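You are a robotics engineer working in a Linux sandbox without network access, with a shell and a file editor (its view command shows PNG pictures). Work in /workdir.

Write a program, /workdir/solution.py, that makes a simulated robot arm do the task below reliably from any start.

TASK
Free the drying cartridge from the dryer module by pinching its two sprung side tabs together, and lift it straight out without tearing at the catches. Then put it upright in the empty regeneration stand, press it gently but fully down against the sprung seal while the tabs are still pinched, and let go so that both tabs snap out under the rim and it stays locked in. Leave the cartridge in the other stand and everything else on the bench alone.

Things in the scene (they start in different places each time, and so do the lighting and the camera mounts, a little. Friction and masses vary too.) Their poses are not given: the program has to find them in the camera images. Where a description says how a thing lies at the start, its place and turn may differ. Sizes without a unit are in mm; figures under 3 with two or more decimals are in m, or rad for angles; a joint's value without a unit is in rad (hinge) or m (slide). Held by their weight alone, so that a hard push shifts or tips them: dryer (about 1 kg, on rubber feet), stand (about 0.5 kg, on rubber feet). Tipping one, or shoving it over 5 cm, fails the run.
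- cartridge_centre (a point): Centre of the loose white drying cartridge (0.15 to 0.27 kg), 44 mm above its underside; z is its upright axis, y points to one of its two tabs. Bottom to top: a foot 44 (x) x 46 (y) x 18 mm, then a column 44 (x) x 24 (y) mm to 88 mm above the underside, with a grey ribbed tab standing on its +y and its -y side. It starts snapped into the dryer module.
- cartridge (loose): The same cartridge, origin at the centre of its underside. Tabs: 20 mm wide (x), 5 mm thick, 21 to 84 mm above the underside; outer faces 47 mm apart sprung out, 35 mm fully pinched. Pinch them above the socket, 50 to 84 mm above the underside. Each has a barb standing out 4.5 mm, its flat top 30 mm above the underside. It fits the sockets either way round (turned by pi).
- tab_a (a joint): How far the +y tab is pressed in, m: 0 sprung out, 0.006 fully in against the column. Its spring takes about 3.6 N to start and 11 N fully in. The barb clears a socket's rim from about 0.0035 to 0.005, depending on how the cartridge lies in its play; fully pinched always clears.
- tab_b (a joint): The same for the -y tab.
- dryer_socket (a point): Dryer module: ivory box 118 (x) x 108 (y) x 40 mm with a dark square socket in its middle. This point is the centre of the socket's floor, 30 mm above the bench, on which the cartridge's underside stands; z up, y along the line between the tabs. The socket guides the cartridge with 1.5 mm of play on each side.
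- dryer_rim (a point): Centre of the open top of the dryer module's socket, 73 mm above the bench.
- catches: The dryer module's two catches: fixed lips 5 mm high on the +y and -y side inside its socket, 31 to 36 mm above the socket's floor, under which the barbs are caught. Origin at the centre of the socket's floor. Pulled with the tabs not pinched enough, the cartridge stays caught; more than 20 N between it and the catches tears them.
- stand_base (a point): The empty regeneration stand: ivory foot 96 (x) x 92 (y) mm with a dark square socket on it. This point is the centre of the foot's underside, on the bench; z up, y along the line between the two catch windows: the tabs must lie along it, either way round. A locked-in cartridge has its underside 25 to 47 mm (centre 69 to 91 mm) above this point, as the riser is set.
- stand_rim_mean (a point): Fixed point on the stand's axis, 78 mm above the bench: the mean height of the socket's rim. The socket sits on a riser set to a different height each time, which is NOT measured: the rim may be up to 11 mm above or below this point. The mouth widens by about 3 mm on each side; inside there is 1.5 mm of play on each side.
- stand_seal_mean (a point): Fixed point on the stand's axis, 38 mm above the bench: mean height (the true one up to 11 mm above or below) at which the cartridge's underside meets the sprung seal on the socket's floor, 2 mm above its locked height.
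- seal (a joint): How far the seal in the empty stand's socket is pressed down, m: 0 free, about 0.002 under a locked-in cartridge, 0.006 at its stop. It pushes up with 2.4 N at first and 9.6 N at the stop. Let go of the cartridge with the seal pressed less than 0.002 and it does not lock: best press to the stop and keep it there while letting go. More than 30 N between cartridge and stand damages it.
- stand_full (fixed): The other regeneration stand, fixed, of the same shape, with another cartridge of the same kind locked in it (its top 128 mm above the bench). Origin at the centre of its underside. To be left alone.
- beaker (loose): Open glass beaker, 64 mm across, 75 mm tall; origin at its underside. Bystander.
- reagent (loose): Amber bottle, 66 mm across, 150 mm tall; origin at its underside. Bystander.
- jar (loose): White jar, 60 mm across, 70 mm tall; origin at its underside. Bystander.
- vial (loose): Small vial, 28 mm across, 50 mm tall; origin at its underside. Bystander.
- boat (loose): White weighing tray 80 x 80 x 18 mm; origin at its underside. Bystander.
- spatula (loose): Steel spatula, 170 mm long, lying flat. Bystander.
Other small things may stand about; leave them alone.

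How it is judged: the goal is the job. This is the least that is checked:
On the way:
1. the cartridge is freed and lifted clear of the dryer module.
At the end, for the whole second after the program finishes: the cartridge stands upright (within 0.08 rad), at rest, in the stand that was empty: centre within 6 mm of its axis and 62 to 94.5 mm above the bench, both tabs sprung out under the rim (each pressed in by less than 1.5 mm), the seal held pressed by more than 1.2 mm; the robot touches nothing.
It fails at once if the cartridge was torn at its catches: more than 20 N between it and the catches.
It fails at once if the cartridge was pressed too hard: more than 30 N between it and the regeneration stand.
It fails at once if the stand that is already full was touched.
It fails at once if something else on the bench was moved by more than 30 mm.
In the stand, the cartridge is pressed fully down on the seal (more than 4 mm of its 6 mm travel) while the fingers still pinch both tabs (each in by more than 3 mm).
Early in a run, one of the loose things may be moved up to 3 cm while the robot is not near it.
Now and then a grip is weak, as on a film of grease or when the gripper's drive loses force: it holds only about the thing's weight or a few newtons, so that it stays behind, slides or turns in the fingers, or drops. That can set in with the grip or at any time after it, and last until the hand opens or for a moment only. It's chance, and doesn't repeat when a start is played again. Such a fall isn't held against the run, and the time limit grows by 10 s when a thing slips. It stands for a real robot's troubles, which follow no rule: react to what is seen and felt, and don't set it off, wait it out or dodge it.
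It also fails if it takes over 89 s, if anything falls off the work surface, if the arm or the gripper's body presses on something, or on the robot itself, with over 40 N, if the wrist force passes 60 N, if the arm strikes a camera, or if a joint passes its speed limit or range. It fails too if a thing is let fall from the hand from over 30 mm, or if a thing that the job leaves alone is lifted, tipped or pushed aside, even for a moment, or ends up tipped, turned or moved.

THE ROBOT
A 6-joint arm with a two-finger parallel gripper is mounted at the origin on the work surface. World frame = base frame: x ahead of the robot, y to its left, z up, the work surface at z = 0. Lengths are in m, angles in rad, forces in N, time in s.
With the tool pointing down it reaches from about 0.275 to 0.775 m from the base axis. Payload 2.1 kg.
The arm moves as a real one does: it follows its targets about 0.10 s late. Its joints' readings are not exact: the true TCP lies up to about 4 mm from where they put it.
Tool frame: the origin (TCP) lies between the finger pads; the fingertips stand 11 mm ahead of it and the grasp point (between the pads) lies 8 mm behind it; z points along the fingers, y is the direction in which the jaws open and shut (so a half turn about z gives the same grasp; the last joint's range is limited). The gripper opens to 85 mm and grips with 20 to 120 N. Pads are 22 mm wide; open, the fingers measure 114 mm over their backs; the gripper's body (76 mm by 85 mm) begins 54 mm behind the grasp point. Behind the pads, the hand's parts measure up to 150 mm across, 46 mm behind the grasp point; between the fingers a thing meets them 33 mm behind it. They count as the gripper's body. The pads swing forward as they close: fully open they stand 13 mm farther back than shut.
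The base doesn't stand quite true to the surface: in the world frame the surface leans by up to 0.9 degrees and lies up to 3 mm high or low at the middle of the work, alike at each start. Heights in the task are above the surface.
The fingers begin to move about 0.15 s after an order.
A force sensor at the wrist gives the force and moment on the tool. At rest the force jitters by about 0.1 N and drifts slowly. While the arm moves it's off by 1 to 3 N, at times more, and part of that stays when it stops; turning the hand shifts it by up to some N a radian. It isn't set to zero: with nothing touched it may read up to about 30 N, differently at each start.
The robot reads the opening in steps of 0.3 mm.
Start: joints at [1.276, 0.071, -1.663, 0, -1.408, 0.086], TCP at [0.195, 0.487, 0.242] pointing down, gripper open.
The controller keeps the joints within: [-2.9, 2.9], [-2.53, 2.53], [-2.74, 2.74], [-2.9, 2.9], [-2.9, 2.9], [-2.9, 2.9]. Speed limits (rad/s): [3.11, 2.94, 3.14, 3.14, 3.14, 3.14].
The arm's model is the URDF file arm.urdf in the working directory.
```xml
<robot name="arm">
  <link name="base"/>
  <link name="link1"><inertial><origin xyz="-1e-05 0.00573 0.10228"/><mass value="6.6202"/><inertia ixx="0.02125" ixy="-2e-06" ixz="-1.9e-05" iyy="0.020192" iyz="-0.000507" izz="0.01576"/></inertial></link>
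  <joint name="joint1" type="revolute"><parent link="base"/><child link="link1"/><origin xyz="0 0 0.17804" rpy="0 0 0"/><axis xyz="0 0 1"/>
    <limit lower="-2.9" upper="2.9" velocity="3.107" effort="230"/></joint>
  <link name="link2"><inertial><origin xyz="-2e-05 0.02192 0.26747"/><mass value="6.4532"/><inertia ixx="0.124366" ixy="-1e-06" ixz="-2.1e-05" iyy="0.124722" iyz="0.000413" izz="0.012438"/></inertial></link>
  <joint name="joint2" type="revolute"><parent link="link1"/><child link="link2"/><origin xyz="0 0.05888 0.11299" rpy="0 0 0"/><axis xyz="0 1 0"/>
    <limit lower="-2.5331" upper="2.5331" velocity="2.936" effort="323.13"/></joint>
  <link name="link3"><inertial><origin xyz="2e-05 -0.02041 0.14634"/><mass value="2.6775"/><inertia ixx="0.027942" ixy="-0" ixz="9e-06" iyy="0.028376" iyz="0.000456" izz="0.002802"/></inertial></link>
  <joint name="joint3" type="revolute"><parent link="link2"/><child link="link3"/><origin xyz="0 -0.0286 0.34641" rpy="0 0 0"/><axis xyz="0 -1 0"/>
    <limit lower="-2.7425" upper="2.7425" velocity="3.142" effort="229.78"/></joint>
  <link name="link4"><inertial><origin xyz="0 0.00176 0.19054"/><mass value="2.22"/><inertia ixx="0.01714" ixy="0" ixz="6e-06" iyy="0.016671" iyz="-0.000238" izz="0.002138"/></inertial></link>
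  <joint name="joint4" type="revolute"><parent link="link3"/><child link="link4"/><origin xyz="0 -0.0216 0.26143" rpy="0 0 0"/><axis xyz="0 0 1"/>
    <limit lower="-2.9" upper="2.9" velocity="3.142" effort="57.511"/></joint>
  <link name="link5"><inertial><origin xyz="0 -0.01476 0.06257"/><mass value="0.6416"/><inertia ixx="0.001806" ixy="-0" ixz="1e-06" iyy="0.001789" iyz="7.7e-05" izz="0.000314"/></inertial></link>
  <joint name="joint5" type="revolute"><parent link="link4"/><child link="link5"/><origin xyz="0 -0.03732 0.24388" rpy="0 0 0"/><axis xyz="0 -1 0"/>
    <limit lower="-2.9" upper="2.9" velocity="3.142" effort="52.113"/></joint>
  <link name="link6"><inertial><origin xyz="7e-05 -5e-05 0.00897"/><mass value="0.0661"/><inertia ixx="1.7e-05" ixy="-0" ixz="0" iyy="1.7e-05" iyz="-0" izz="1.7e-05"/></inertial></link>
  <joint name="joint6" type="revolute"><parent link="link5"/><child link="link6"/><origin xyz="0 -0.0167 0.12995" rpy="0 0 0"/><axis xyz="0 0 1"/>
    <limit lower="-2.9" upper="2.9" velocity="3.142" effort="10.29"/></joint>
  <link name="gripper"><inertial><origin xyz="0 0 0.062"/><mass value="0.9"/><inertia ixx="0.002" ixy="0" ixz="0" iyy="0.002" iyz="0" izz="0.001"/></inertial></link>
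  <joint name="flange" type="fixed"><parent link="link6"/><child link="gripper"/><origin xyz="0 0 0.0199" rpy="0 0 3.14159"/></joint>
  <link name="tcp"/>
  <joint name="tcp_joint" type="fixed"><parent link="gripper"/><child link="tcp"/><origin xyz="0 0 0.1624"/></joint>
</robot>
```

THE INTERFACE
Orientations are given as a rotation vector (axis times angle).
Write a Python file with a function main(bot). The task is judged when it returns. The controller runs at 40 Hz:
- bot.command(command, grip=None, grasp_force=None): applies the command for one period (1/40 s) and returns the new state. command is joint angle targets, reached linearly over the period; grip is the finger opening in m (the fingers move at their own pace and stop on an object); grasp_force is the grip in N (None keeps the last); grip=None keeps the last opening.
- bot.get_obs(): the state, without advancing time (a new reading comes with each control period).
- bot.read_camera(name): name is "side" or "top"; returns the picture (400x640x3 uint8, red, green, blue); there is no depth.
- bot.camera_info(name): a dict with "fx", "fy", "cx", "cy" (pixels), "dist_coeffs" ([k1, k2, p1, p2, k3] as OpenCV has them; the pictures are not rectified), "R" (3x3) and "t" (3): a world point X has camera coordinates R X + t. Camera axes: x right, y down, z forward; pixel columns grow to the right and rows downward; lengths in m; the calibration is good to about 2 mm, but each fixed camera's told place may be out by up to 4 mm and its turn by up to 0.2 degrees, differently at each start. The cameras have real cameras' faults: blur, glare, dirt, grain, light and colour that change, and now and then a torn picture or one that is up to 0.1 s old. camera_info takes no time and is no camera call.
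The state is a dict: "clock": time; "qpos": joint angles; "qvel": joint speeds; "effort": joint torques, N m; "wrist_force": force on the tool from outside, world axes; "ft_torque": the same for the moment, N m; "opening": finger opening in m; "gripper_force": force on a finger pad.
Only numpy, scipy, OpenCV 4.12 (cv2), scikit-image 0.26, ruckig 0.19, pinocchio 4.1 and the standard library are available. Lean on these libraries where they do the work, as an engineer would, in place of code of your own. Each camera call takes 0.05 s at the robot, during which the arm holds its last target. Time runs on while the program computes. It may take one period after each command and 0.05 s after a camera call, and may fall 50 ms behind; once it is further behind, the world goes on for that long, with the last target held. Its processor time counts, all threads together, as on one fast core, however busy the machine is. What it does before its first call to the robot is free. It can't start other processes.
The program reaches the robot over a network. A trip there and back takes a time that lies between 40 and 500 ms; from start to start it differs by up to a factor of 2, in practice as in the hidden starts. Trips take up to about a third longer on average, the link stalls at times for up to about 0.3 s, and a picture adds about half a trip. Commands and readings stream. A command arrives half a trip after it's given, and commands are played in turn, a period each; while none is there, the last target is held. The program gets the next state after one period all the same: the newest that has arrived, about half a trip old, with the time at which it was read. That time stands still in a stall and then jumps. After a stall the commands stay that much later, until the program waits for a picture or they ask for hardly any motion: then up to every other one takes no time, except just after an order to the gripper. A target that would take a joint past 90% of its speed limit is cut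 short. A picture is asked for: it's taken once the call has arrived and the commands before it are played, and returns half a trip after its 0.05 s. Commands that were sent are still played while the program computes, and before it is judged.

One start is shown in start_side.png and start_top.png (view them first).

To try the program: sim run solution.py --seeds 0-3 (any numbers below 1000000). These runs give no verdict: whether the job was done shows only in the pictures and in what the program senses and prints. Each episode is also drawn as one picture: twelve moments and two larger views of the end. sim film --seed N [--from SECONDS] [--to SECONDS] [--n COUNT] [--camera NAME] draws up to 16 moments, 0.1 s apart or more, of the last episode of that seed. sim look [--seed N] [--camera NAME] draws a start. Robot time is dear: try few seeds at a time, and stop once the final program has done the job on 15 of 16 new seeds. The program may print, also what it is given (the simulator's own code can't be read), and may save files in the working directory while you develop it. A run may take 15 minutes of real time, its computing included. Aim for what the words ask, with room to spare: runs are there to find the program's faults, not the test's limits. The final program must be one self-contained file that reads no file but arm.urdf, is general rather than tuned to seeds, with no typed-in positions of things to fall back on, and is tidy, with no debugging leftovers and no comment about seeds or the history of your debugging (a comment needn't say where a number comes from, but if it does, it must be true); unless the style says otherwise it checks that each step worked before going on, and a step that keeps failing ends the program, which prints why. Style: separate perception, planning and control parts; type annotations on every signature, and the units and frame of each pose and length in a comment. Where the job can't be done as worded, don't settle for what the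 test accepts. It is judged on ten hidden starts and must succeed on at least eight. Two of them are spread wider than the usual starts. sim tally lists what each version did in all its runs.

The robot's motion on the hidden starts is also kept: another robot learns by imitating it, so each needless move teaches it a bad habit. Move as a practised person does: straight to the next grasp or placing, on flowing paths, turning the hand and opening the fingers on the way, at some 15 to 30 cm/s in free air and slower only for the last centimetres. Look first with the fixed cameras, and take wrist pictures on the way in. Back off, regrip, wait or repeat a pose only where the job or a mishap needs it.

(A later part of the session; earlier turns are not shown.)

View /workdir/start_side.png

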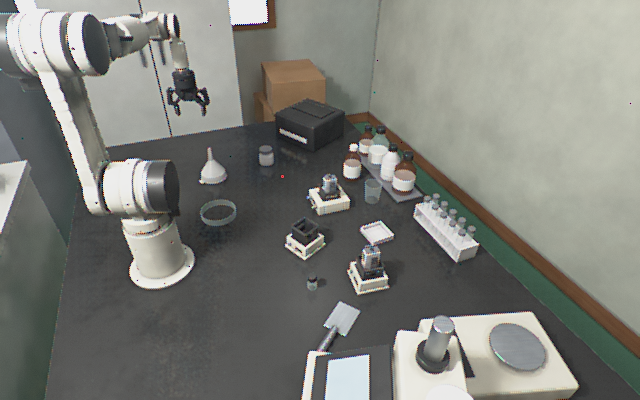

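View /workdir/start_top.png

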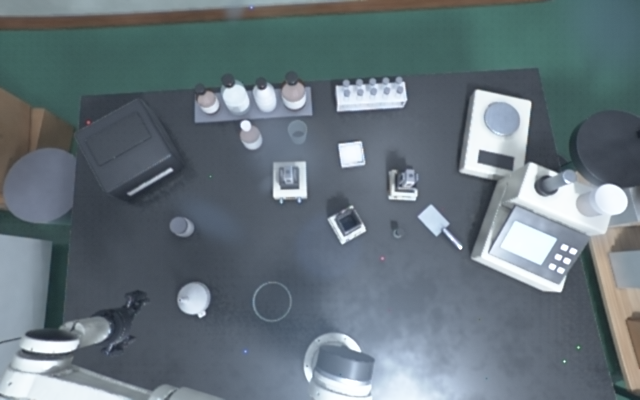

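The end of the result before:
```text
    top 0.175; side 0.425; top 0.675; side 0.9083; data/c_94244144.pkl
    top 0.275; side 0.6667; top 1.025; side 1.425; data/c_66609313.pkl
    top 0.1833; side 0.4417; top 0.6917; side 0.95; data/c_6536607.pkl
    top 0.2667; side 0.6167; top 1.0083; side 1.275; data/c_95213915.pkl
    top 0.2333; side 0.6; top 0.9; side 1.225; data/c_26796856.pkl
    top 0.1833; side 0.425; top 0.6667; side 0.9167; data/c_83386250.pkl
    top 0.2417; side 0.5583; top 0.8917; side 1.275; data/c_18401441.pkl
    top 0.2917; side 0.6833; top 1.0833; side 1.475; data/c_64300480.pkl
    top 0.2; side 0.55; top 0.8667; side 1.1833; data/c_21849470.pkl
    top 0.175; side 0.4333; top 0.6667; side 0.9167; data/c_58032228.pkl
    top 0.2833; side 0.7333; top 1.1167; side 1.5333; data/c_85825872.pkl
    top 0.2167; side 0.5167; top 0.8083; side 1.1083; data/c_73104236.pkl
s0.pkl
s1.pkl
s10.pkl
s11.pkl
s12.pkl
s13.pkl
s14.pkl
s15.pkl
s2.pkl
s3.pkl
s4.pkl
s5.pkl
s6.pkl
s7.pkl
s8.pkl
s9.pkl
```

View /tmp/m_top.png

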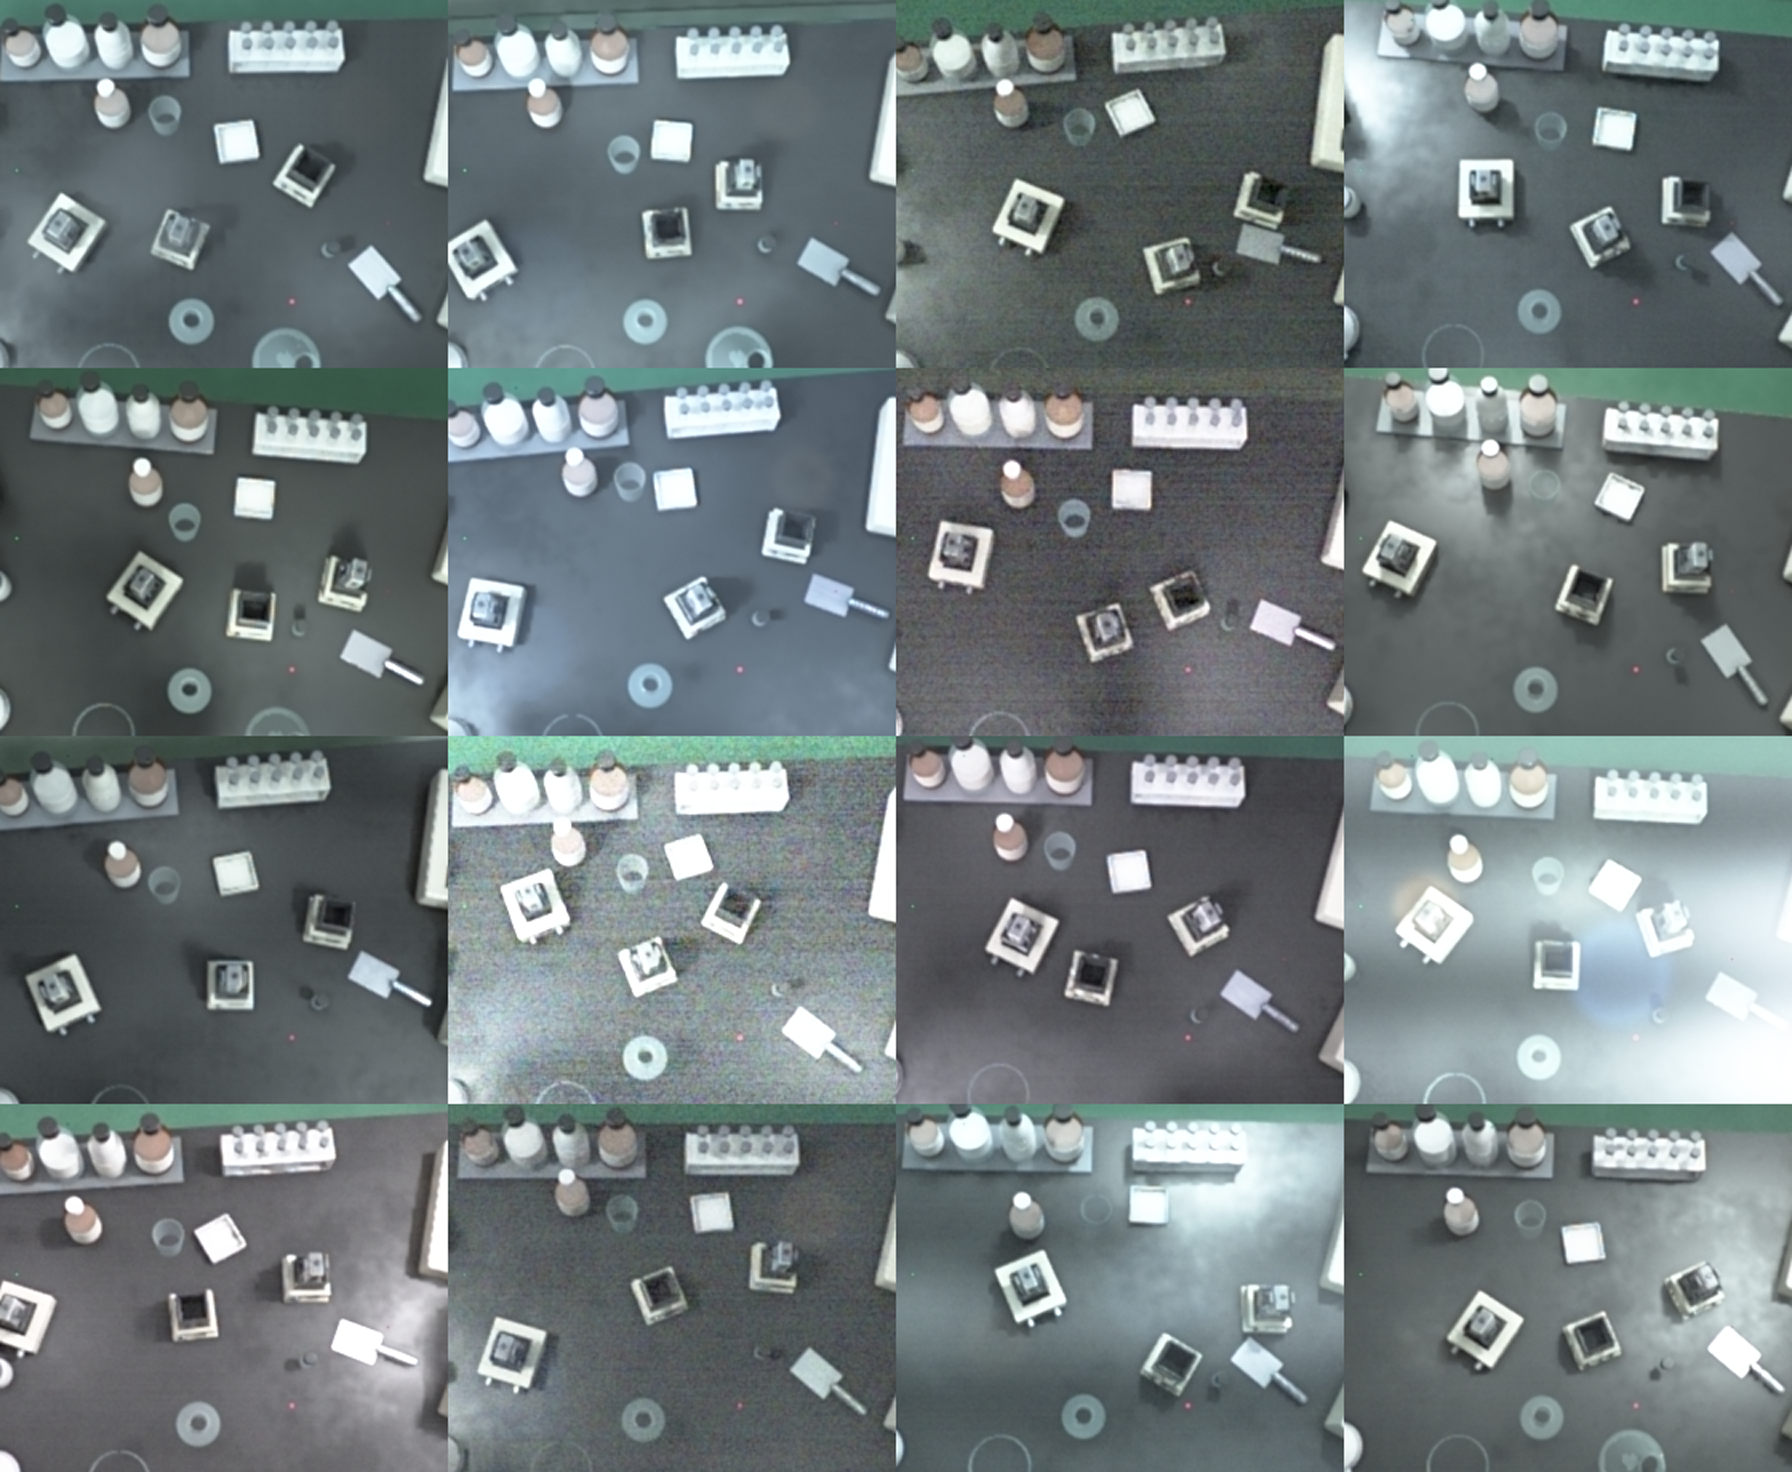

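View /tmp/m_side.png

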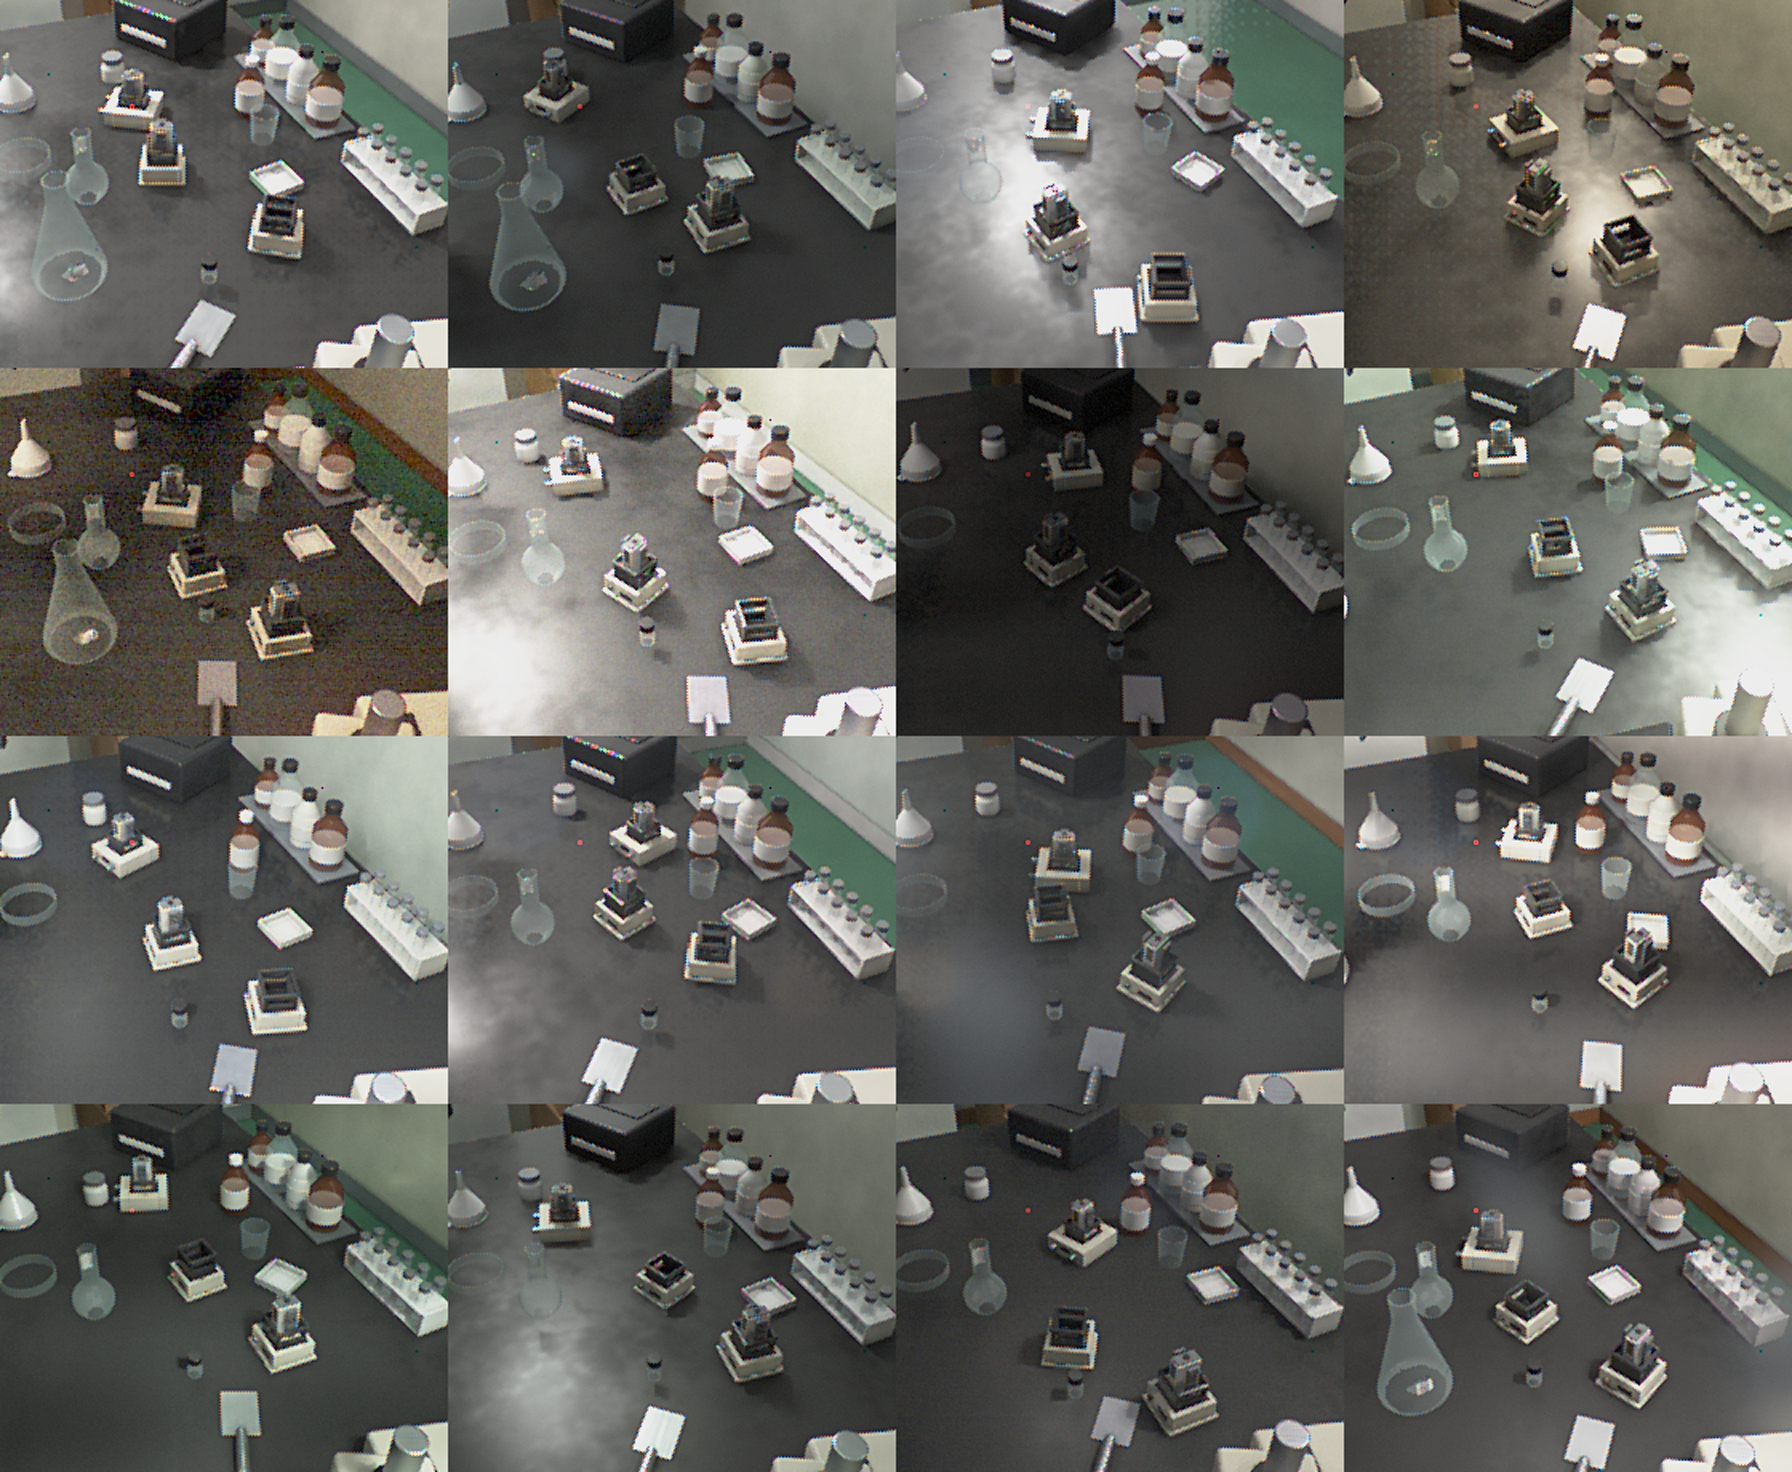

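```bash
cd /workdir; sim film --seed 8 --n 1; sim film --seed 8 --n 2 --camera top; sim look --seed 8 --camera foo; python3 -c "
import cv2,glob
for f in glob.glob('pics/*'): print(f,cv2.imread(f).shape)"
cat > dev/zoom.py <<'E'
import pickle,cv2,numpy as np
out=[]
for s,(x,y) in [(8,(372,272)),(8,(278,182)),(6,(338,252)),(15,(314,238)),(15,(382,278)),(15,(292,198)),(12,(322,216)),(3,(376,266)),(14,(308,256))]:
    d=pickle.load(open(f'data/s{s}.pkl','rb'))
    im=np.mean(d['im']['side'],0)[y-32:y+32,x-32:x+32,::-1]
    im=(im/np.percentile(im,99.5)).clip(0,1)**.7*255
    out.append(cv2.resize(im.astype(np.uint8),None,fx=8,fy=8,interpolation=cv2.INTER_CUBIC))
cv2.imwrite('/tmp/z.png',np.vstack([np.hstack(out[3*r:3*r+3]) for r in range(3)]))
E
python3 dev/zoom.py
```

View /tmp/z.png

```text
picture: /workdir/pics/part_0_8.png
picture: /workdir/pics/part_1_8.png
pics/part_0_8.png (450, 1200, 3)
pics/part_1_8.png (450, 1200, 3)
pics/look_1.png (400, 640, 3)
pics/look_2.png (400, 640, 3)
refused: cameras: side, top
```

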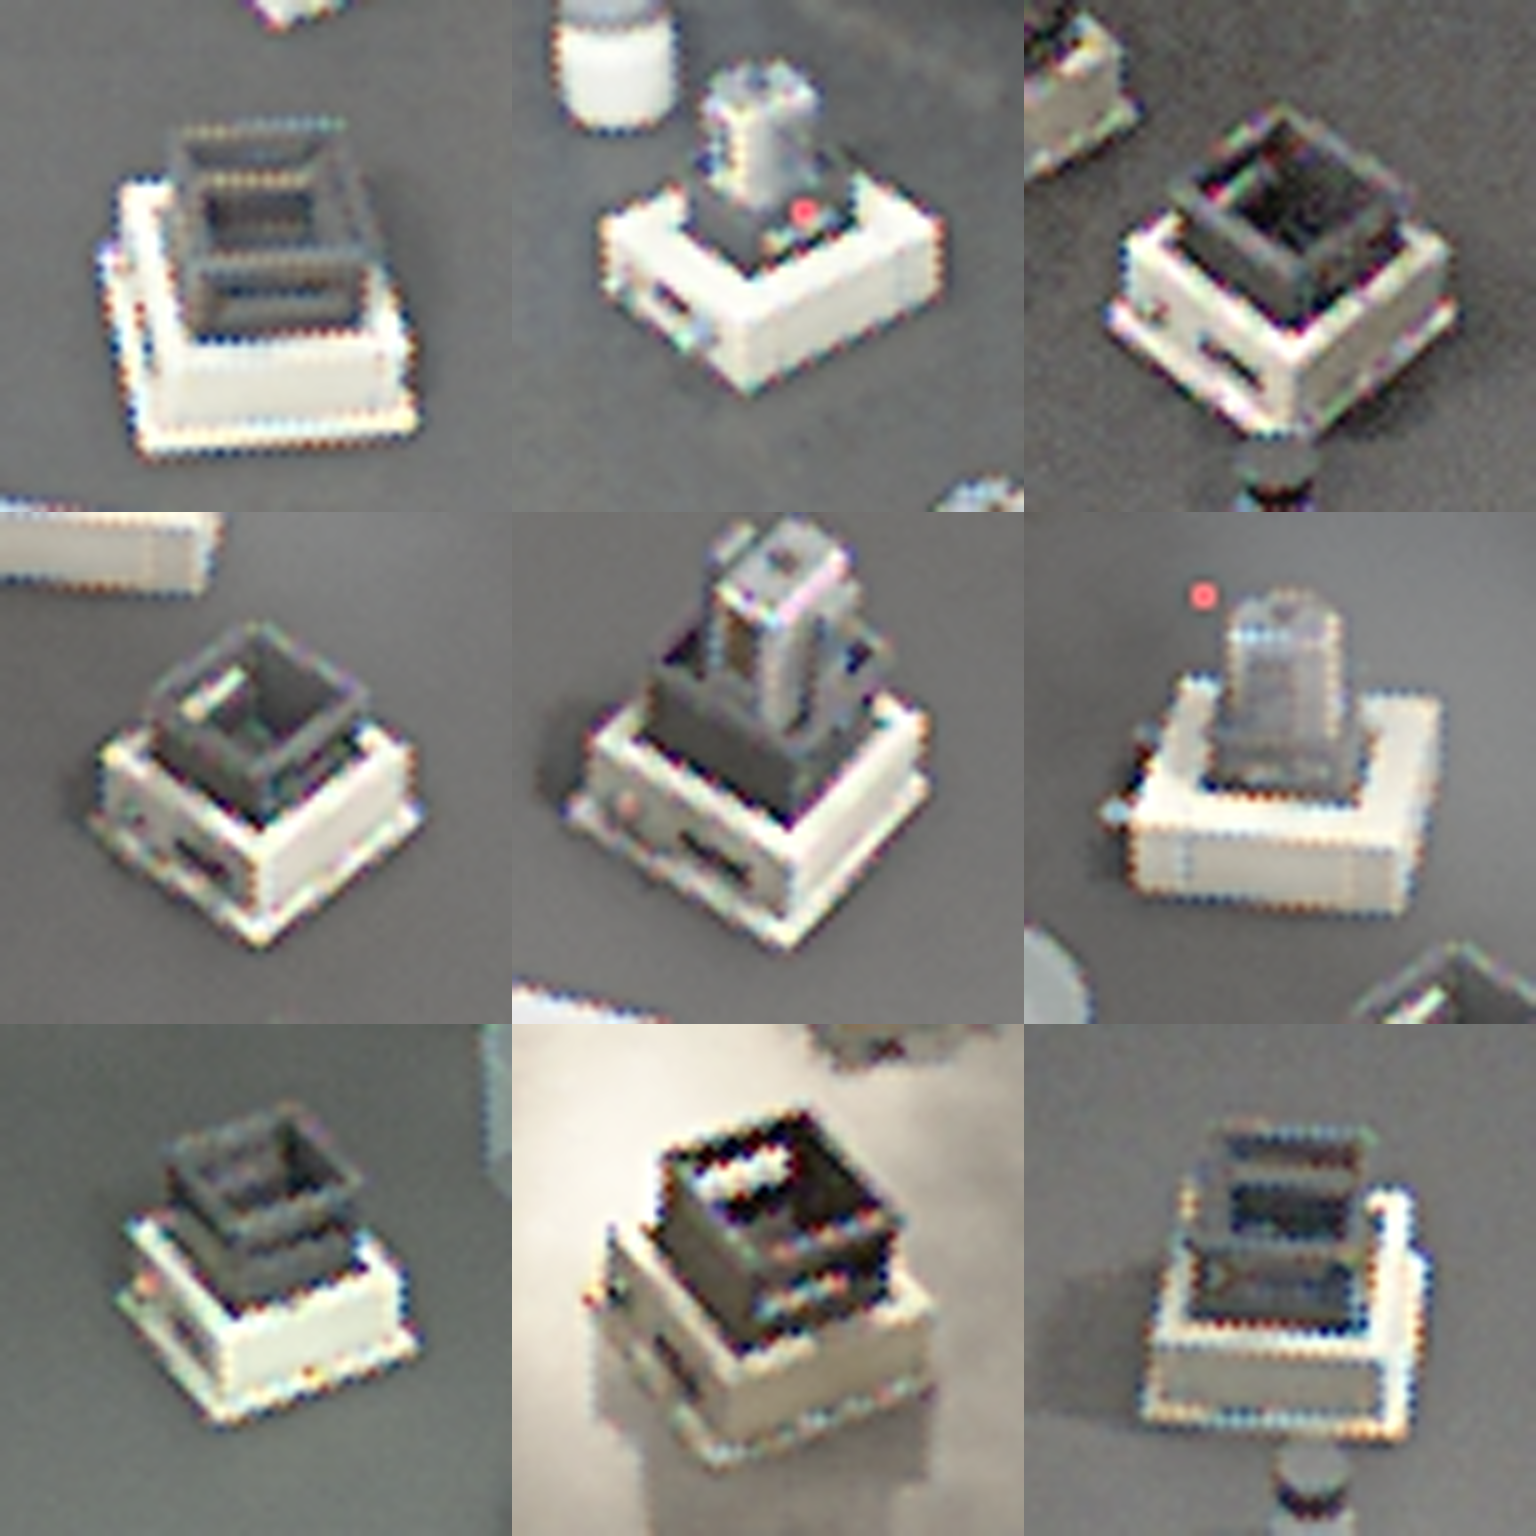

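View /workdir/pics/part_0_8.png

```bash
cd /workdir; cat > dev/zoom2.py <<'E'
import pickle,cv2,numpy as np
out=[]
for s,(x,y) in [(8,(405,186)),(8,(240,232)),(10,(322,222)),(15,(355,217)),(15,(420,183)),(15,(288,211)),(12,(321,203)),(3,(414,195)),(3,(289,190))]:
    d=pickle.load(open(f'data/s{s}.pkl','rb'))
    im=np.mean(d['im']['top'],0)[y-32:y+32,x-32:x+32,::-1]
    im=(im/np.percentile(im,99.5)).clip(0,1)**.8*255
    out.append(cv2.resize(im.astype(np.uint8),None,fx=8,fy=8,interpolation=cv2.INTER_CUBIC))
cv2.imwrite('/tmp/z2.png',np.vstack([np.hstack(out[3*r:3*r+3]) for r in range(3)]))
E
python3 dev/zoom2.py
```

View /tmp/z2.png

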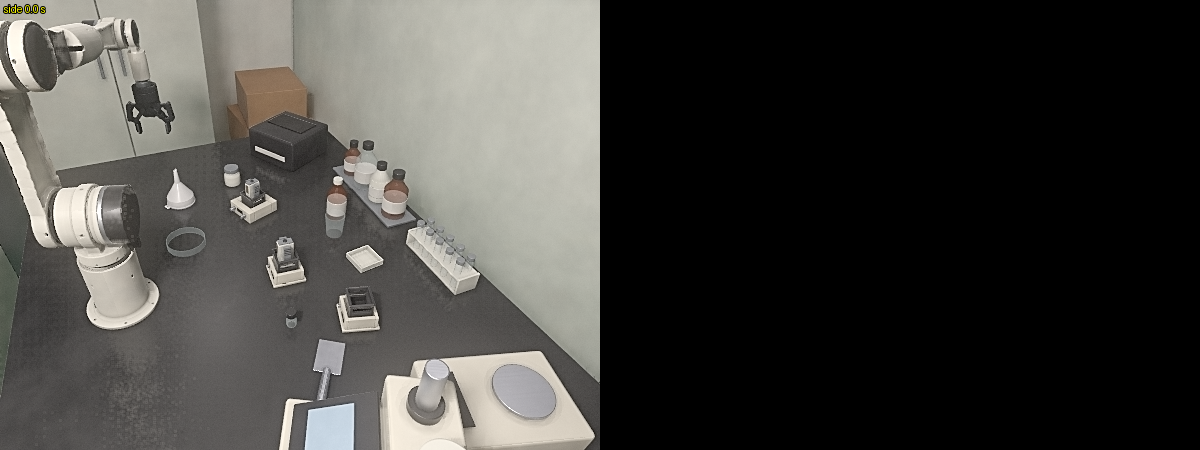

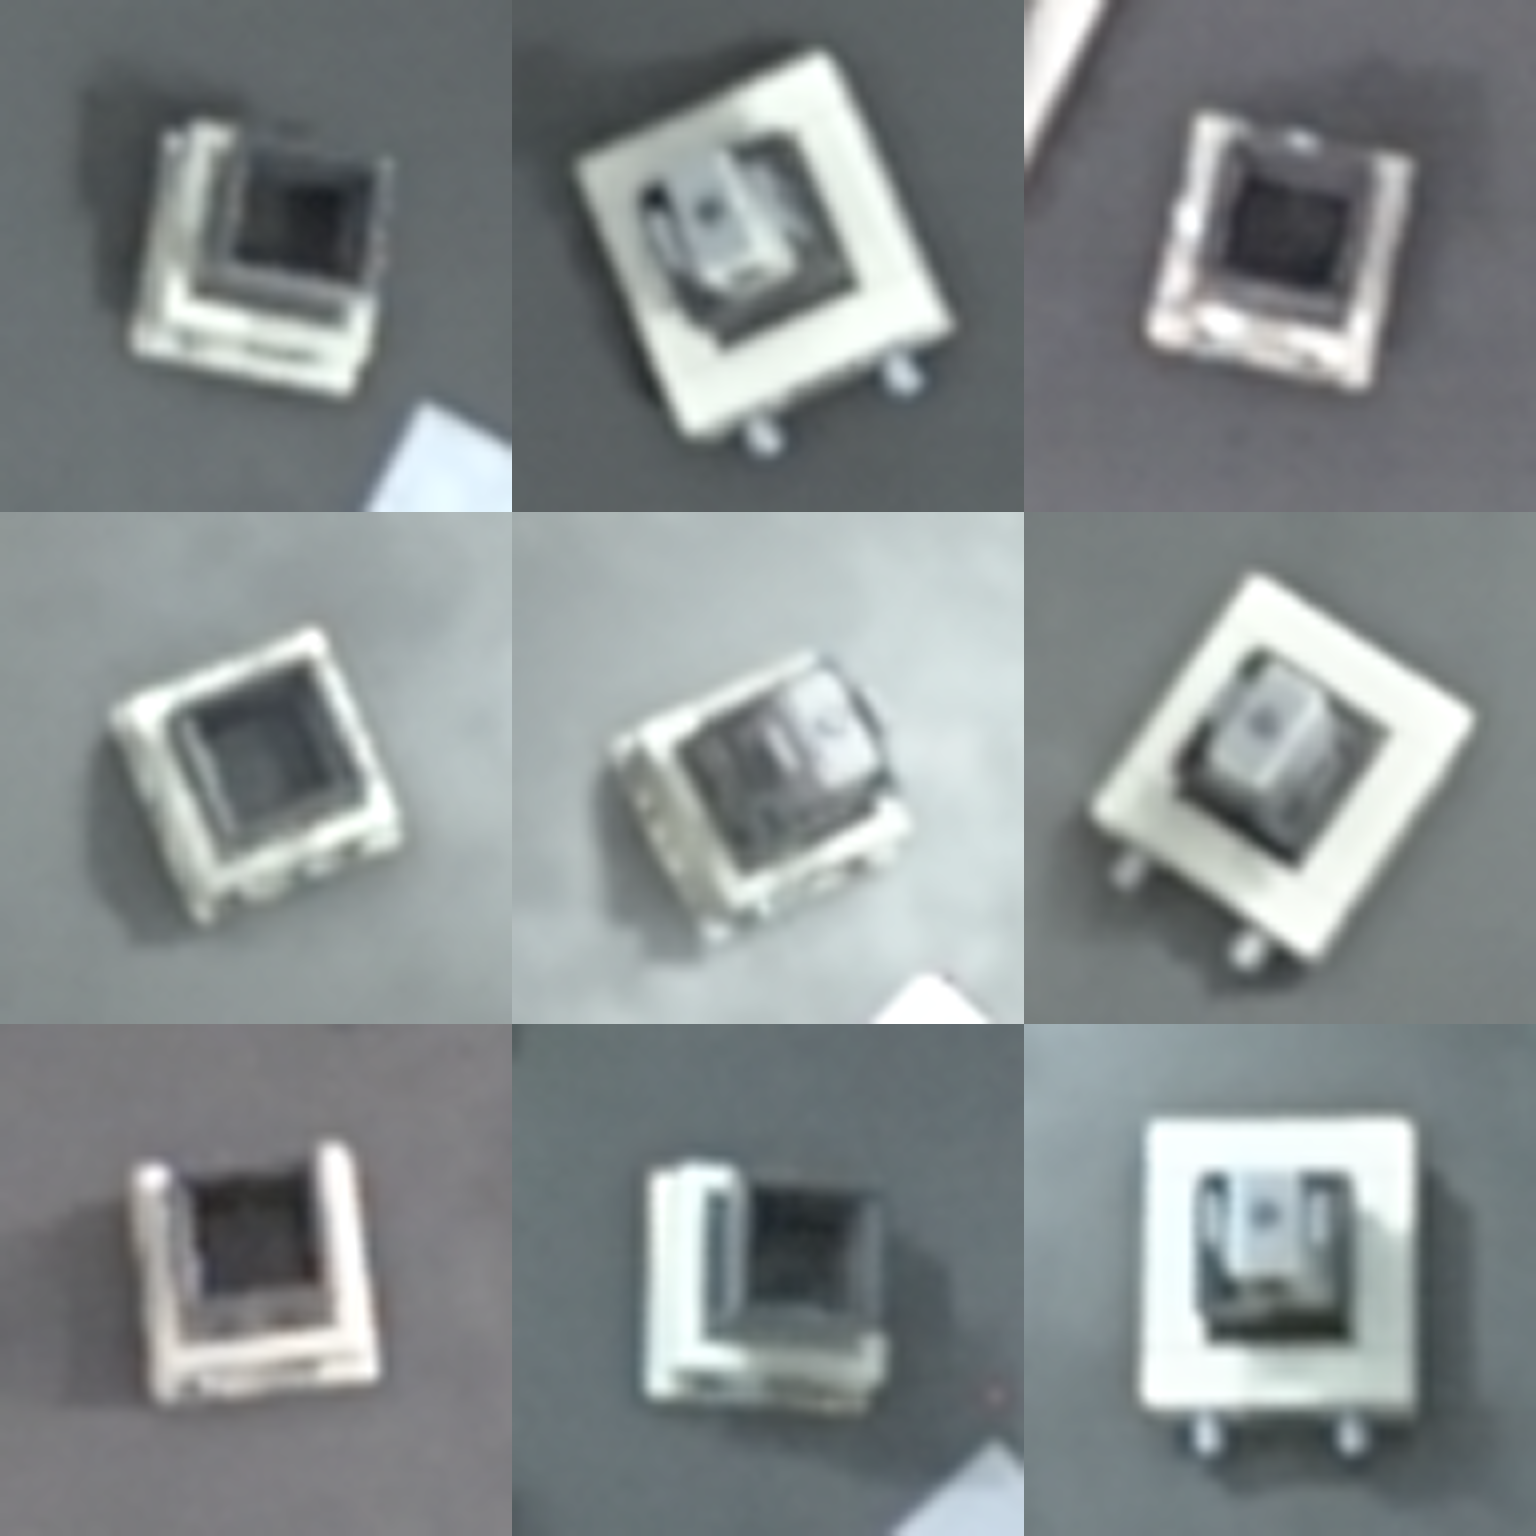

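```bash
cd /workdir; cat > dev/vis.py <<'E'
import numpy as np, cv2, pickle, time
cv2.setNumThreads(1)
SS=4
class Cam:
    def __init__(s,i):
        s.K=np.array([[i['fx'],0,i['cx']],[0,i['fy'],i['cy']],[0,0,1.]]); s.d=np.array(i['dist_coeffs'],float)
        s.R=np.array(i['R']); s.t=np.array(i['t']); s.c=-s.R.T@s.t
    def proj(s,P):
        X=P@s.R.T+s.t; u=X[...,:2]/X[...,2:]; r2=(u*u).sum(-1,keepdims=True)
        return u*(1+s.d[0]*r2+s.d[1]*r2*r2)*[s.K[0,0],s.K[1,1]]+s.K[:2,2]
    def back(s,px,z):
        u=cv2.undistortPoints(np.array(px,float).reshape(1,1,2),s.K,s.d).ravel()
        d=s.R.T@[u[0],u[1],1]; return s.c+d*(z-s.c[2])/d[2]
def box(sx,sy,z0,z1,sh,cx=0,cy=0,side=.75):
    a,b,c,d=cx-sx/2,cx+sx/2,cy-sy/2,cy+sy/2
    ring=[(a,c),(b,c),(b,d),(a,d)]
    F=[([(*ring[i],z0),(*ring[(i+1)%4],z0),(*ring[(i+1)%4],z1),(*ring[i],z1)],sh*side) for i in range(4)]
    return F+[([(*p,z1) for p in ring],sh)]
def top(sx,sy,z,sh,cx=0,cy=0): return box(sx,sy,z,z,sh,cx,cy)[4:]
def front(x,y0,y1,z0,z1,sh): return [([(x,y1,z0),(x,y0,z0),(x,y0,z1),(x,y1,z1)],sh)]
def ysides(sx,y,z0,z1,sh): f=box(sx,2*y,z0,z1,sh,side=1); return [f[0],f[2]]
G=dict(dsx=60,dsy=62,dz0=0,dz1=40,dx=118,dy=108,pz0=0,pz=7,px=96,py=92,cx=86,cy=82,cz=40,sx=62,sy=64,mx=52,my=54,ly0=-28,ly1=4,lz0=14,lz1=22,gx=68,gy=70,wx=44,w0=22,w1=12,drim=73,frim=82)
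def cart(z,z0):
    return box(20,5,z0,z+84,.4,cy=21)+box(44,24,z0,z+88,.65)+box(20,5,z0,z+84,.4,cy=-21)
def dryer(h=0,g=G):
    return box(g['dx'],g['dy'],g['dz0'],g['dz1'],1)+box(g['dsx'],g['dsy'],g['dz1'],g['drim'],.2)+cart(30,73)
def standbase(h,g):
    return (box(g['px'],g['py'],g['pz0'],g['pz'],1)+box(g['cx'],g['cy'],g['pz'],g['cz'],1)+front(-g['cx']/2,g['ly0'],g['ly1'],g['lz0'],g['lz1'],.2)
      +box(g['sx'],g['sy'],g['cz'],h,.22,side=.6)+ysides(g['wx'],g['sy']/2,h-g['w0'],h-g['w1'],.1))
def stand(h=0,g=G): return standbase(78+h,g)+top(g['mx'],g['my'],78+h,.08)
def full(h=0,g=G): return standbase(g['frim'],g)+cart(40,g['frim'])
MOD=dict(dryer=dryer,stand=stand,full=full)
def arr(F):
    V=np.array([f[0] for f in F],float)*1e-3; return V,np.array([.3]+[f[1] for f in F])
def rz(a): c,s=np.cos(a),np.sin(a); return np.array([[c,-s,0],[s,c,0],[0,0,1]])
def labels(cam,V,p,org,n,ss=SS):
    uv=cam.proj(V@rz(p[3]).T+p[:3])
    e1,e2=uv[:,2]-uv[:,0],uv[:,3]-uv[:,1]
    vis=e1[:,0]*e2[:,1]-e1[:,1]*e2[:,0]<0
    q=np.round(((uv-org+.5)*ss-.5)*16).astype(np.int32)
    L=np.zeros((n[1]*ss,n[0]*ss),np.uint8)
    for k in np.flatnonzero(vis): cv2.fillConvexPoly(L,q[k],int(k+1),cv2.LINE_8,4)
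    return L
def shade(L,c,ss=SS):
    lut=np.zeros(256,np.float32); lut[:len(c)]=c
    return cv2.resize(cv2.LUT(L,lut),None,fx=1/ss,fy=1/ss,interpolation=cv2.INTER_AREA)
def window(cam,V,p,m):
    uv=cam.proj(V@rz(p[3]).T+p[:3]).reshape(-1,2)
    lo=np.floor(uv.min(0)).astype(int)-m; hi=np.ceil(uv.max(0)).astype(int)+m
    return lo,hi-lo+1
def crop(im,o,n): return cv2.getRectSubPix(im,(int(n[0]),int(n[1])),(o[0]+(n[0]-1)/2,o[1]+(n[1]-1)/2))
def gray(im): return im.astype(np.float32)@np.float32([.3,.5,.2])/255
def band(a,s0=.9,s1=3.): return cv2.GaussianBlur(a,(0,0),s0)-.8*cv2.GaussianBlur(a,(0,0),s1)
def coarse(cam,g):
    out=[]
    gb=cv2.GaussianBlur(g,(0,0),.7)-cv2.GaussianBlur(g,(0,0),4)
    for name,M in MOD.items():
        V,c=arr(M())
        C=[]
        for x in (.35,.51,.67):
            for y in np.arange(-.4,.41,.16):
                for yaw in np.radians(np.arange(-45,45,15)):
                    p=np.array([x,y,0,yaw]); o,n=window(cam,V,p,3)
                    T=shade(labels(cam,V,p,o,n,2),c,2); T=cv2.GaussianBlur(T,(0,0),1.2)-cv2.GaussianBlur(T,(0,0),4)
                    r=32
                    S=cv2.matchTemplate(crop(gb,o-r,n+2*r),T,cv2.TM_CCOEFF_NORMED)
                    _,v,_,l=cv2.minMaxLoc(S)
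                    w=cam.back(cam.proj(np.array([x,y,.04]))+np.array(l)-r,.04)
                    C.append((v,w[0],w[1],yaw))
        C.sort(reverse=True); K=[]
        for c_ in C:
            if all(np.hypot(c_[1]-k[1],c_[2]-k[2])>.05 for k in K): K.append(c_)
            if len(K)==4: break
        out.append((name,K))
    return dict(out)
class View:
    def __init__(s,cam,g,V,p,pre=.6,blur=1.05):
        s.cam=cam; s.o,s.n=window(cam,V,p,8); a=crop(g,s.o,s.n); s.raw=a
        s.I=band(a,pre); s.blur=blur
        s.idx=(np.arange(s.n[1]*SS)[:,None]//SS*s.n[0]+np.arange(s.n[0]*SS)//SS)
        s.w=None
    def pred(s,V,p,c): return band(shade(labels(s.cam,V,p,s.o,s.n),c),s.blur)[s.m]
    def solve(s,V,c0,p):
        L=labels(s.cam,V,p,s.o,s.n); K=len(c0)
        A=np.bincount((s.idx*K+L).ravel(),minlength=s.n.prod()*K).reshape(s.n[1],s.n[0],K).astype(np.float32)/SS**2
        s.m=cv2.dilate((A[...,0]<.9).astype(np.uint8),np.ones((5,5),np.uint8))>0
        use=np.flatnonzero(A.sum((0,1))>0)
        B=band(np.ascontiguousarray(A[...,use]),s.blur)[s.m].astype(float); y=s.I[s.m].astype(float)
        N=np.c_[np.ones(len(use)),c0[use]]
        P=np.eye(len(use))-N@np.linalg.pinv(N)
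        w=np.ones(len(y))
        for _ in range(3):
            c=np.linalg.solve(B.T@(B*w[:,None])+.15*P,B.T@(w*y)); r=y-B@c
            sg=1.5*np.median(abs(r))+1e-3; w=1/(1+(r/(2.5*sg))**2)
        s.c=np.zeros(K); s.c[:]=np.c_[np.ones(K),c0]@(np.linalg.pinv(N)@c); s.c[use]=c; s.r=r; s.w=w; s.sg=sg; s.B=B;s.P=P
        s.r2=1-(r**2).sum()/((y-y.mean())**2).sum()
    def jac(s,Vs,ps):
        J=np.stack([(s.pred(V1,p1,s.c)-s.pred(V0,p0,s.c))/2 for (V0,V1),(p0,p1) in zip(Vs,ps)],1).astype(float)
        Bw=s.B*s.w[:,None]
        return J-s.B@np.linalg.solve(s.B.T@Bw+.15*s.P,Bw.T@J)
STEP=np.array([.001,.001,.001,.02,2.])
def fit(name,views,p,free,it=8,g=G):
    p=np.array(p,float); M=MOD[name]
    V,c0=arr(M(p[4],g)); vs=[View(cam,im,V,p) for cam,im in views]
    for i in range(it):
        V,c0=arr(M(p[4],g)); H=np.eye(len(free))*.05; b=np.zeros(len(free))
        Vs=[(V,V) if k<4 else (arr(M(p[4]-2,g))[0],arr(M(p[4]+2,g))[0]) for k in free]
        ps=[(p-np.eye(5)[k]*STEP,p+np.eye(5)[k]*STEP) for k in free]
        for v in vs:
            v.solve(V,c0,p); J=v.jac(Vs,ps); Jw=J*v.w[:,None]/v.sg**2
            H+=J.T@Jw; b+=Jw.T@v.r
        d=np.linalg.solve(H,b); p[free]+=np.clip(d*1.3,-4,4)*STEP[free]
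        if abs(d).max()<.06: break
    return p,vs
def load(s):
    d=pickle.load(open(f'/workdir/data/s{s}.pkl','rb'))
    return {c:(Cam(d['info'][c]),[gray(i) for i in d['im'][c]]) for c in('top','side')}
if __name__=='__main__':
    R={}
    for s in range(16):
        D=load(s); t=time.time(); C=coarse(D['top'][0],D['top'][1][0]); R[s]=C
        print(s,round(time.time()-t,2))
        for k,v in C.items(): print('  ',k,' | '.join('%.2f %.3f %.3f %.2f'%x for x in v))
    pickle.dump(R,open('/tmp/coarse.pkl','wb'))
E
OMP_NUM_THREADS=1 OPENBLAS_NUM_THREADS=1 python3 dev/vis.py
```

```text
0 0.43
   dryer 0.82 0.488 0.265 -0.52 | 0.49 0.601 -0.225 -0.52 | 0.36 0.476 0.036 -0.52 | 0.35 0.327 0.002 0.00
   stand 0.85 0.601 -0.225 -0.52 | 0.67 0.473 0.039 -0.52 | 0.46 0.478 0.271 -0.52 | 0.44 0.574 0.231 -0.52
   full 0.79 0.601 -0.225 -0.52 | 0.71 0.473 0.039 -0.52 | 0.45 0.481 0.268 -0.52 | 0.44 0.574 0.228 -0.52
1 0.39
   dryer 0.86 0.439 0.362 0.52 | 0.44 0.576 -0.188 -0.26 | 0.39 0.591 0.199 0.00 | 0.37 0.469 0.052 0.00
   stand 0.89 0.482 -0.029 0.00 | 0.77 0.577 -0.189 0.00 | 0.58 0.439 0.357 0.52 | 0.50 0.591 0.200 0.00
   full 0.86 0.578 -0.188 0.00 | 0.58 0.482 -0.024 0.00 | 0.56 0.438 0.355 0.52 | 0.49 0.591 0.200 0.00
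2 0.39
   dryer 0.88 0.532 0.138 -0.52 | 0.44 0.400 -0.149 0.26 | 0.37 0.553 -0.274 -0.52 | 0.36 0.288 -0.003 0.00
   stand 0.75 0.524 -0.361 -0.52 | 0.67 0.402 -0.148 0.26 | 0.50 0.529 0.138 -0.52 | 0.45 0.610 0.088 -0.52
   full 0.77 0.405 -0.149 0.26 | 0.69 0.524 -0.361 -0.52 | 0.52 0.526 0.138 -0.52 | 0.45 0.610 0.088 -0.52
3 0.39
   dryer 0.82 0.545 0.147 0.00 | 0.43 0.469 -0.103 0.52 | 0.40 0.562 -0.275 0.00 | 0.38 0.447 0.147 0.00
   stand 0.80 0.564 -0.274 0.00 | 0.77 0.468 -0.099 0.52 | 0.61 0.539 0.144 0.00 | 0.44 0.562 0.234 0.00
   full 0.84 0.468 -0.099 0.52 | 0.73 0.564 -0.274 0.00 | 0.57 0.539 0.144 0.00 | 0.43 0.558 0.236 0.00
4 0.38
   dryer 0.88 0.499 0.125 -0.52 | 0.46 0.481 -0.098 0.00 | 0.44 0.549 -0.292 -0.26 | 0.39 0.722 0.034 0.00
   stand 0.83 0.468 -0.099 0.00 | 0.72 0.549 -0.296 -0.26 | 0.58 0.492 0.128 -0.52 | 0.51 0.468 -0.019 0.00
   full 0.81 0.552 -0.296 -0.26 | 0.76 0.468 -0.099 0.00 | 0.61 0.492 0.128 -0.52 | 0.51 0.468 -0.019 0.00
5 0.39
   dryer 0.86 0.482 0.323 -0.26 | 0.50 0.585 -0.309 -0.52 | 0.38 0.452 -0.093 0.26 | 0.37 0.390 0.351 -0.26
   stand 0.88 0.586 -0.309 -0.26 | 0.68 0.452 -0.093 0.52 | 0.52 0.475 0.323 -0.26 | 0.47 0.571 0.307 -0.26
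   full 0.81 0.586 -0.309 -0.26 | 0.74 0.452 -0.093 0.52 | 0.54 0.475 0.320 -0.26 | 0.48 0.571 0.302 -0.26
6 0.43
   dryer 0.81 0.576 0.274 -0.26 | 0.40 0.499 -0.181 0.52 | 0.39 0.486 0.297 -0.26 | 0.38 0.425 -0.026 0.26
   stand 0.84 0.496 -0.181 0.52 | 0.66 0.425 -0.028 0.26 | 0.61 0.573 0.273 -0.26 | 0.44 0.426 -0.219 0.52
   full 0.80 0.499 -0.181 0.52 | 0.74 0.427 -0.026 0.26 | 0.56 0.573 0.273 -0.26 | 0.41 0.725 -0.002 0.00
7 0.48
   dryer 0.84 0.539 0.321 -0.26 | 0.44 0.583 -0.277 0.00 | 0.42 0.509 -0.067 -0.26 | 0.40 0.570 -0.187 0.00
   stand 0.88 0.509 -0.067 -0.26 | 0.76 0.585 -0.276 0.00 | 0.62 0.536 0.320 -0.26 | 0.58 0.527 0.010 -0.26
   full 0.82 0.585 -0.276 0.00 | 0.80 0.509 -0.067 -0.26 | 0.60 0.536 0.320 -0.26 | 0.59 0.527 0.010 -0.26
8 0.44
   dryer 0.83 0.455 0.276 0.26 | 0.44 0.557 -0.289 -0.52 | 0.40 0.442 -0.063 0.00 | 0.34 0.652 -0.119 0.00
   stand 0.84 0.560 -0.291 -0.26 | 0.72 0.442 -0.066 0.00 | 0.53 0.451 0.272 0.26 | 0.45 0.448 0.014 0.00
   full 0.77 0.445 -0.066 0.00 | 0.75 0.557 -0.289 -0.26 | 0.59 0.451 0.272 0.26 | 0.46 0.448 0.014 0.00
9 0.44
   dryer 0.78 0.638 0.237 0.26 | 0.49 0.605 -0.180 -0.52 | 0.40 0.500 0.005 0.26 | 0.34 0.328 0.001 0.00
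   stand 0.88 0.605 -0.180 -0.52 | 0.69 0.497 0.003 0.26 | 0.54 0.634 0.233 0.26 | 0.40 0.610 0.320 0.26
   full 0.80 0.605 -0.180 -0.52 | 0.72 0.497 0.005 0.26 | 0.56 0.634 0.233 0.26 | 0.40 0.617 0.325 0.26
10 0.32
   dryer 0.79 0.525 0.147 -0.52 | 0.43 0.455 -0.002 -0.26 | 0.42 0.562 -0.225 0.52 | 0.36 0.278 -0.291 0.00
   stand 0.87 0.445 -0.002 -0.26 | 0.73 0.562 -0.228 0.52 | 0.48 0.518 0.146 -0.52 | 0.41 0.683 -0.148 0.26
   full 0.83 0.564 -0.227 0.52 | 0.82 0.445 -0.002 -0.26 | 0.54 0.518 0.146 -0.52 | 0.40 0.683 -0.148 0.26
11 0.41
   dryer 0.73 0.561 0.252 -0.52 | 0.41 0.585 -0.240 0.52 | 0.41 0.492 -0.014 0.00 | 0.37 0.410 -0.372 -0.52
   stand 0.90 0.491 -0.010 0.00 | 0.72 0.585 -0.240 0.26 | 0.46 0.556 0.253 -0.52 | 0.42 0.593 -0.294 0.00
   full 0.83 0.491 -0.010 0.00 | 0.78 0.585 -0.240 0.26 | 0.46 0.556 0.253 -0.52 | 0.41 0.597 -0.293 0.00
12 0.41
   dryer 0.73 0.548 0.370 -0.26 | 0.44 0.589 -0.234 -0.26 | 0.42 0.729 0.383 0.00 | 0.40 0.531 0.017 0.00
   stand 0.88 0.529 0.013 0.00 | 0.70 0.589 -0.234 0.00 | 0.45 0.541 0.374 -0.26 | 0.41 0.628 0.328 -0.52
   full 0.79 0.529 0.013 0.00 | 0.77 0.589 -0.234 0.00 | 0.48 0.545 0.370 -0.26 | 0.47 0.594 -0.474 -0.26
13 0.41
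   dryer 0.83 0.440 0.285 -0.26 | 0.48 0.628 -0.265 -0.26 | 0.42 0.562 -0.020 0.26 | 0.41 0.624 -0.173 0.00
   stand 0.79 0.628 -0.262 0.00 | 0.76 0.564 -0.018 0.26 | 0.49 0.527 0.254 -0.26 | 0.46 0.444 0.282 -0.26
   full 0.85 0.628 -0.262 0.00 | 0.67 0.567 -0.018 0.26 | 0.49 0.444 0.282 -0.26 | 0.47 0.527 0.254 -0.26
14 0.3
   dryer 0.80 0.562 0.134 0.52 | 0.52 0.407 -0.158 -0.52 | 0.39 0.737 -0.228 0.00 | 0.36 0.733 0.261 0.00
   stand 0.86 0.413 -0.160 -0.52 | 0.70 0.533 -0.361 0.00 | 0.56 0.558 0.136 0.52 | 0.45 0.616 -0.129 0.00
   full 0.78 0.409 -0.157 -0.52 | 0.74 0.533 -0.361 0.00 | 0.55 0.558 0.136 0.52 | 0.40 0.768 -0.121 0.00
15 0.3
   dryer 0.89 0.477 0.141 -0.52 | 0.45 0.584 -0.303 0.52 | 0.38 0.463 -0.081 0.52 | 0.37 0.652 -0.080 0.26
   stand 0.70 0.466 -0.081 0.52 | 0.61 0.584 -0.298 0.52 | 0.52 0.471 0.144 -0.52 | 0.40 0.784 0.175 -0.79
   full 0.69 0.584 -0.298 0.52 | 0.56 0.471 0.144 -0.52 | 0.55 0.466 -0.081 0.52 | 0.40 0.582 -0.488 -0.26
```

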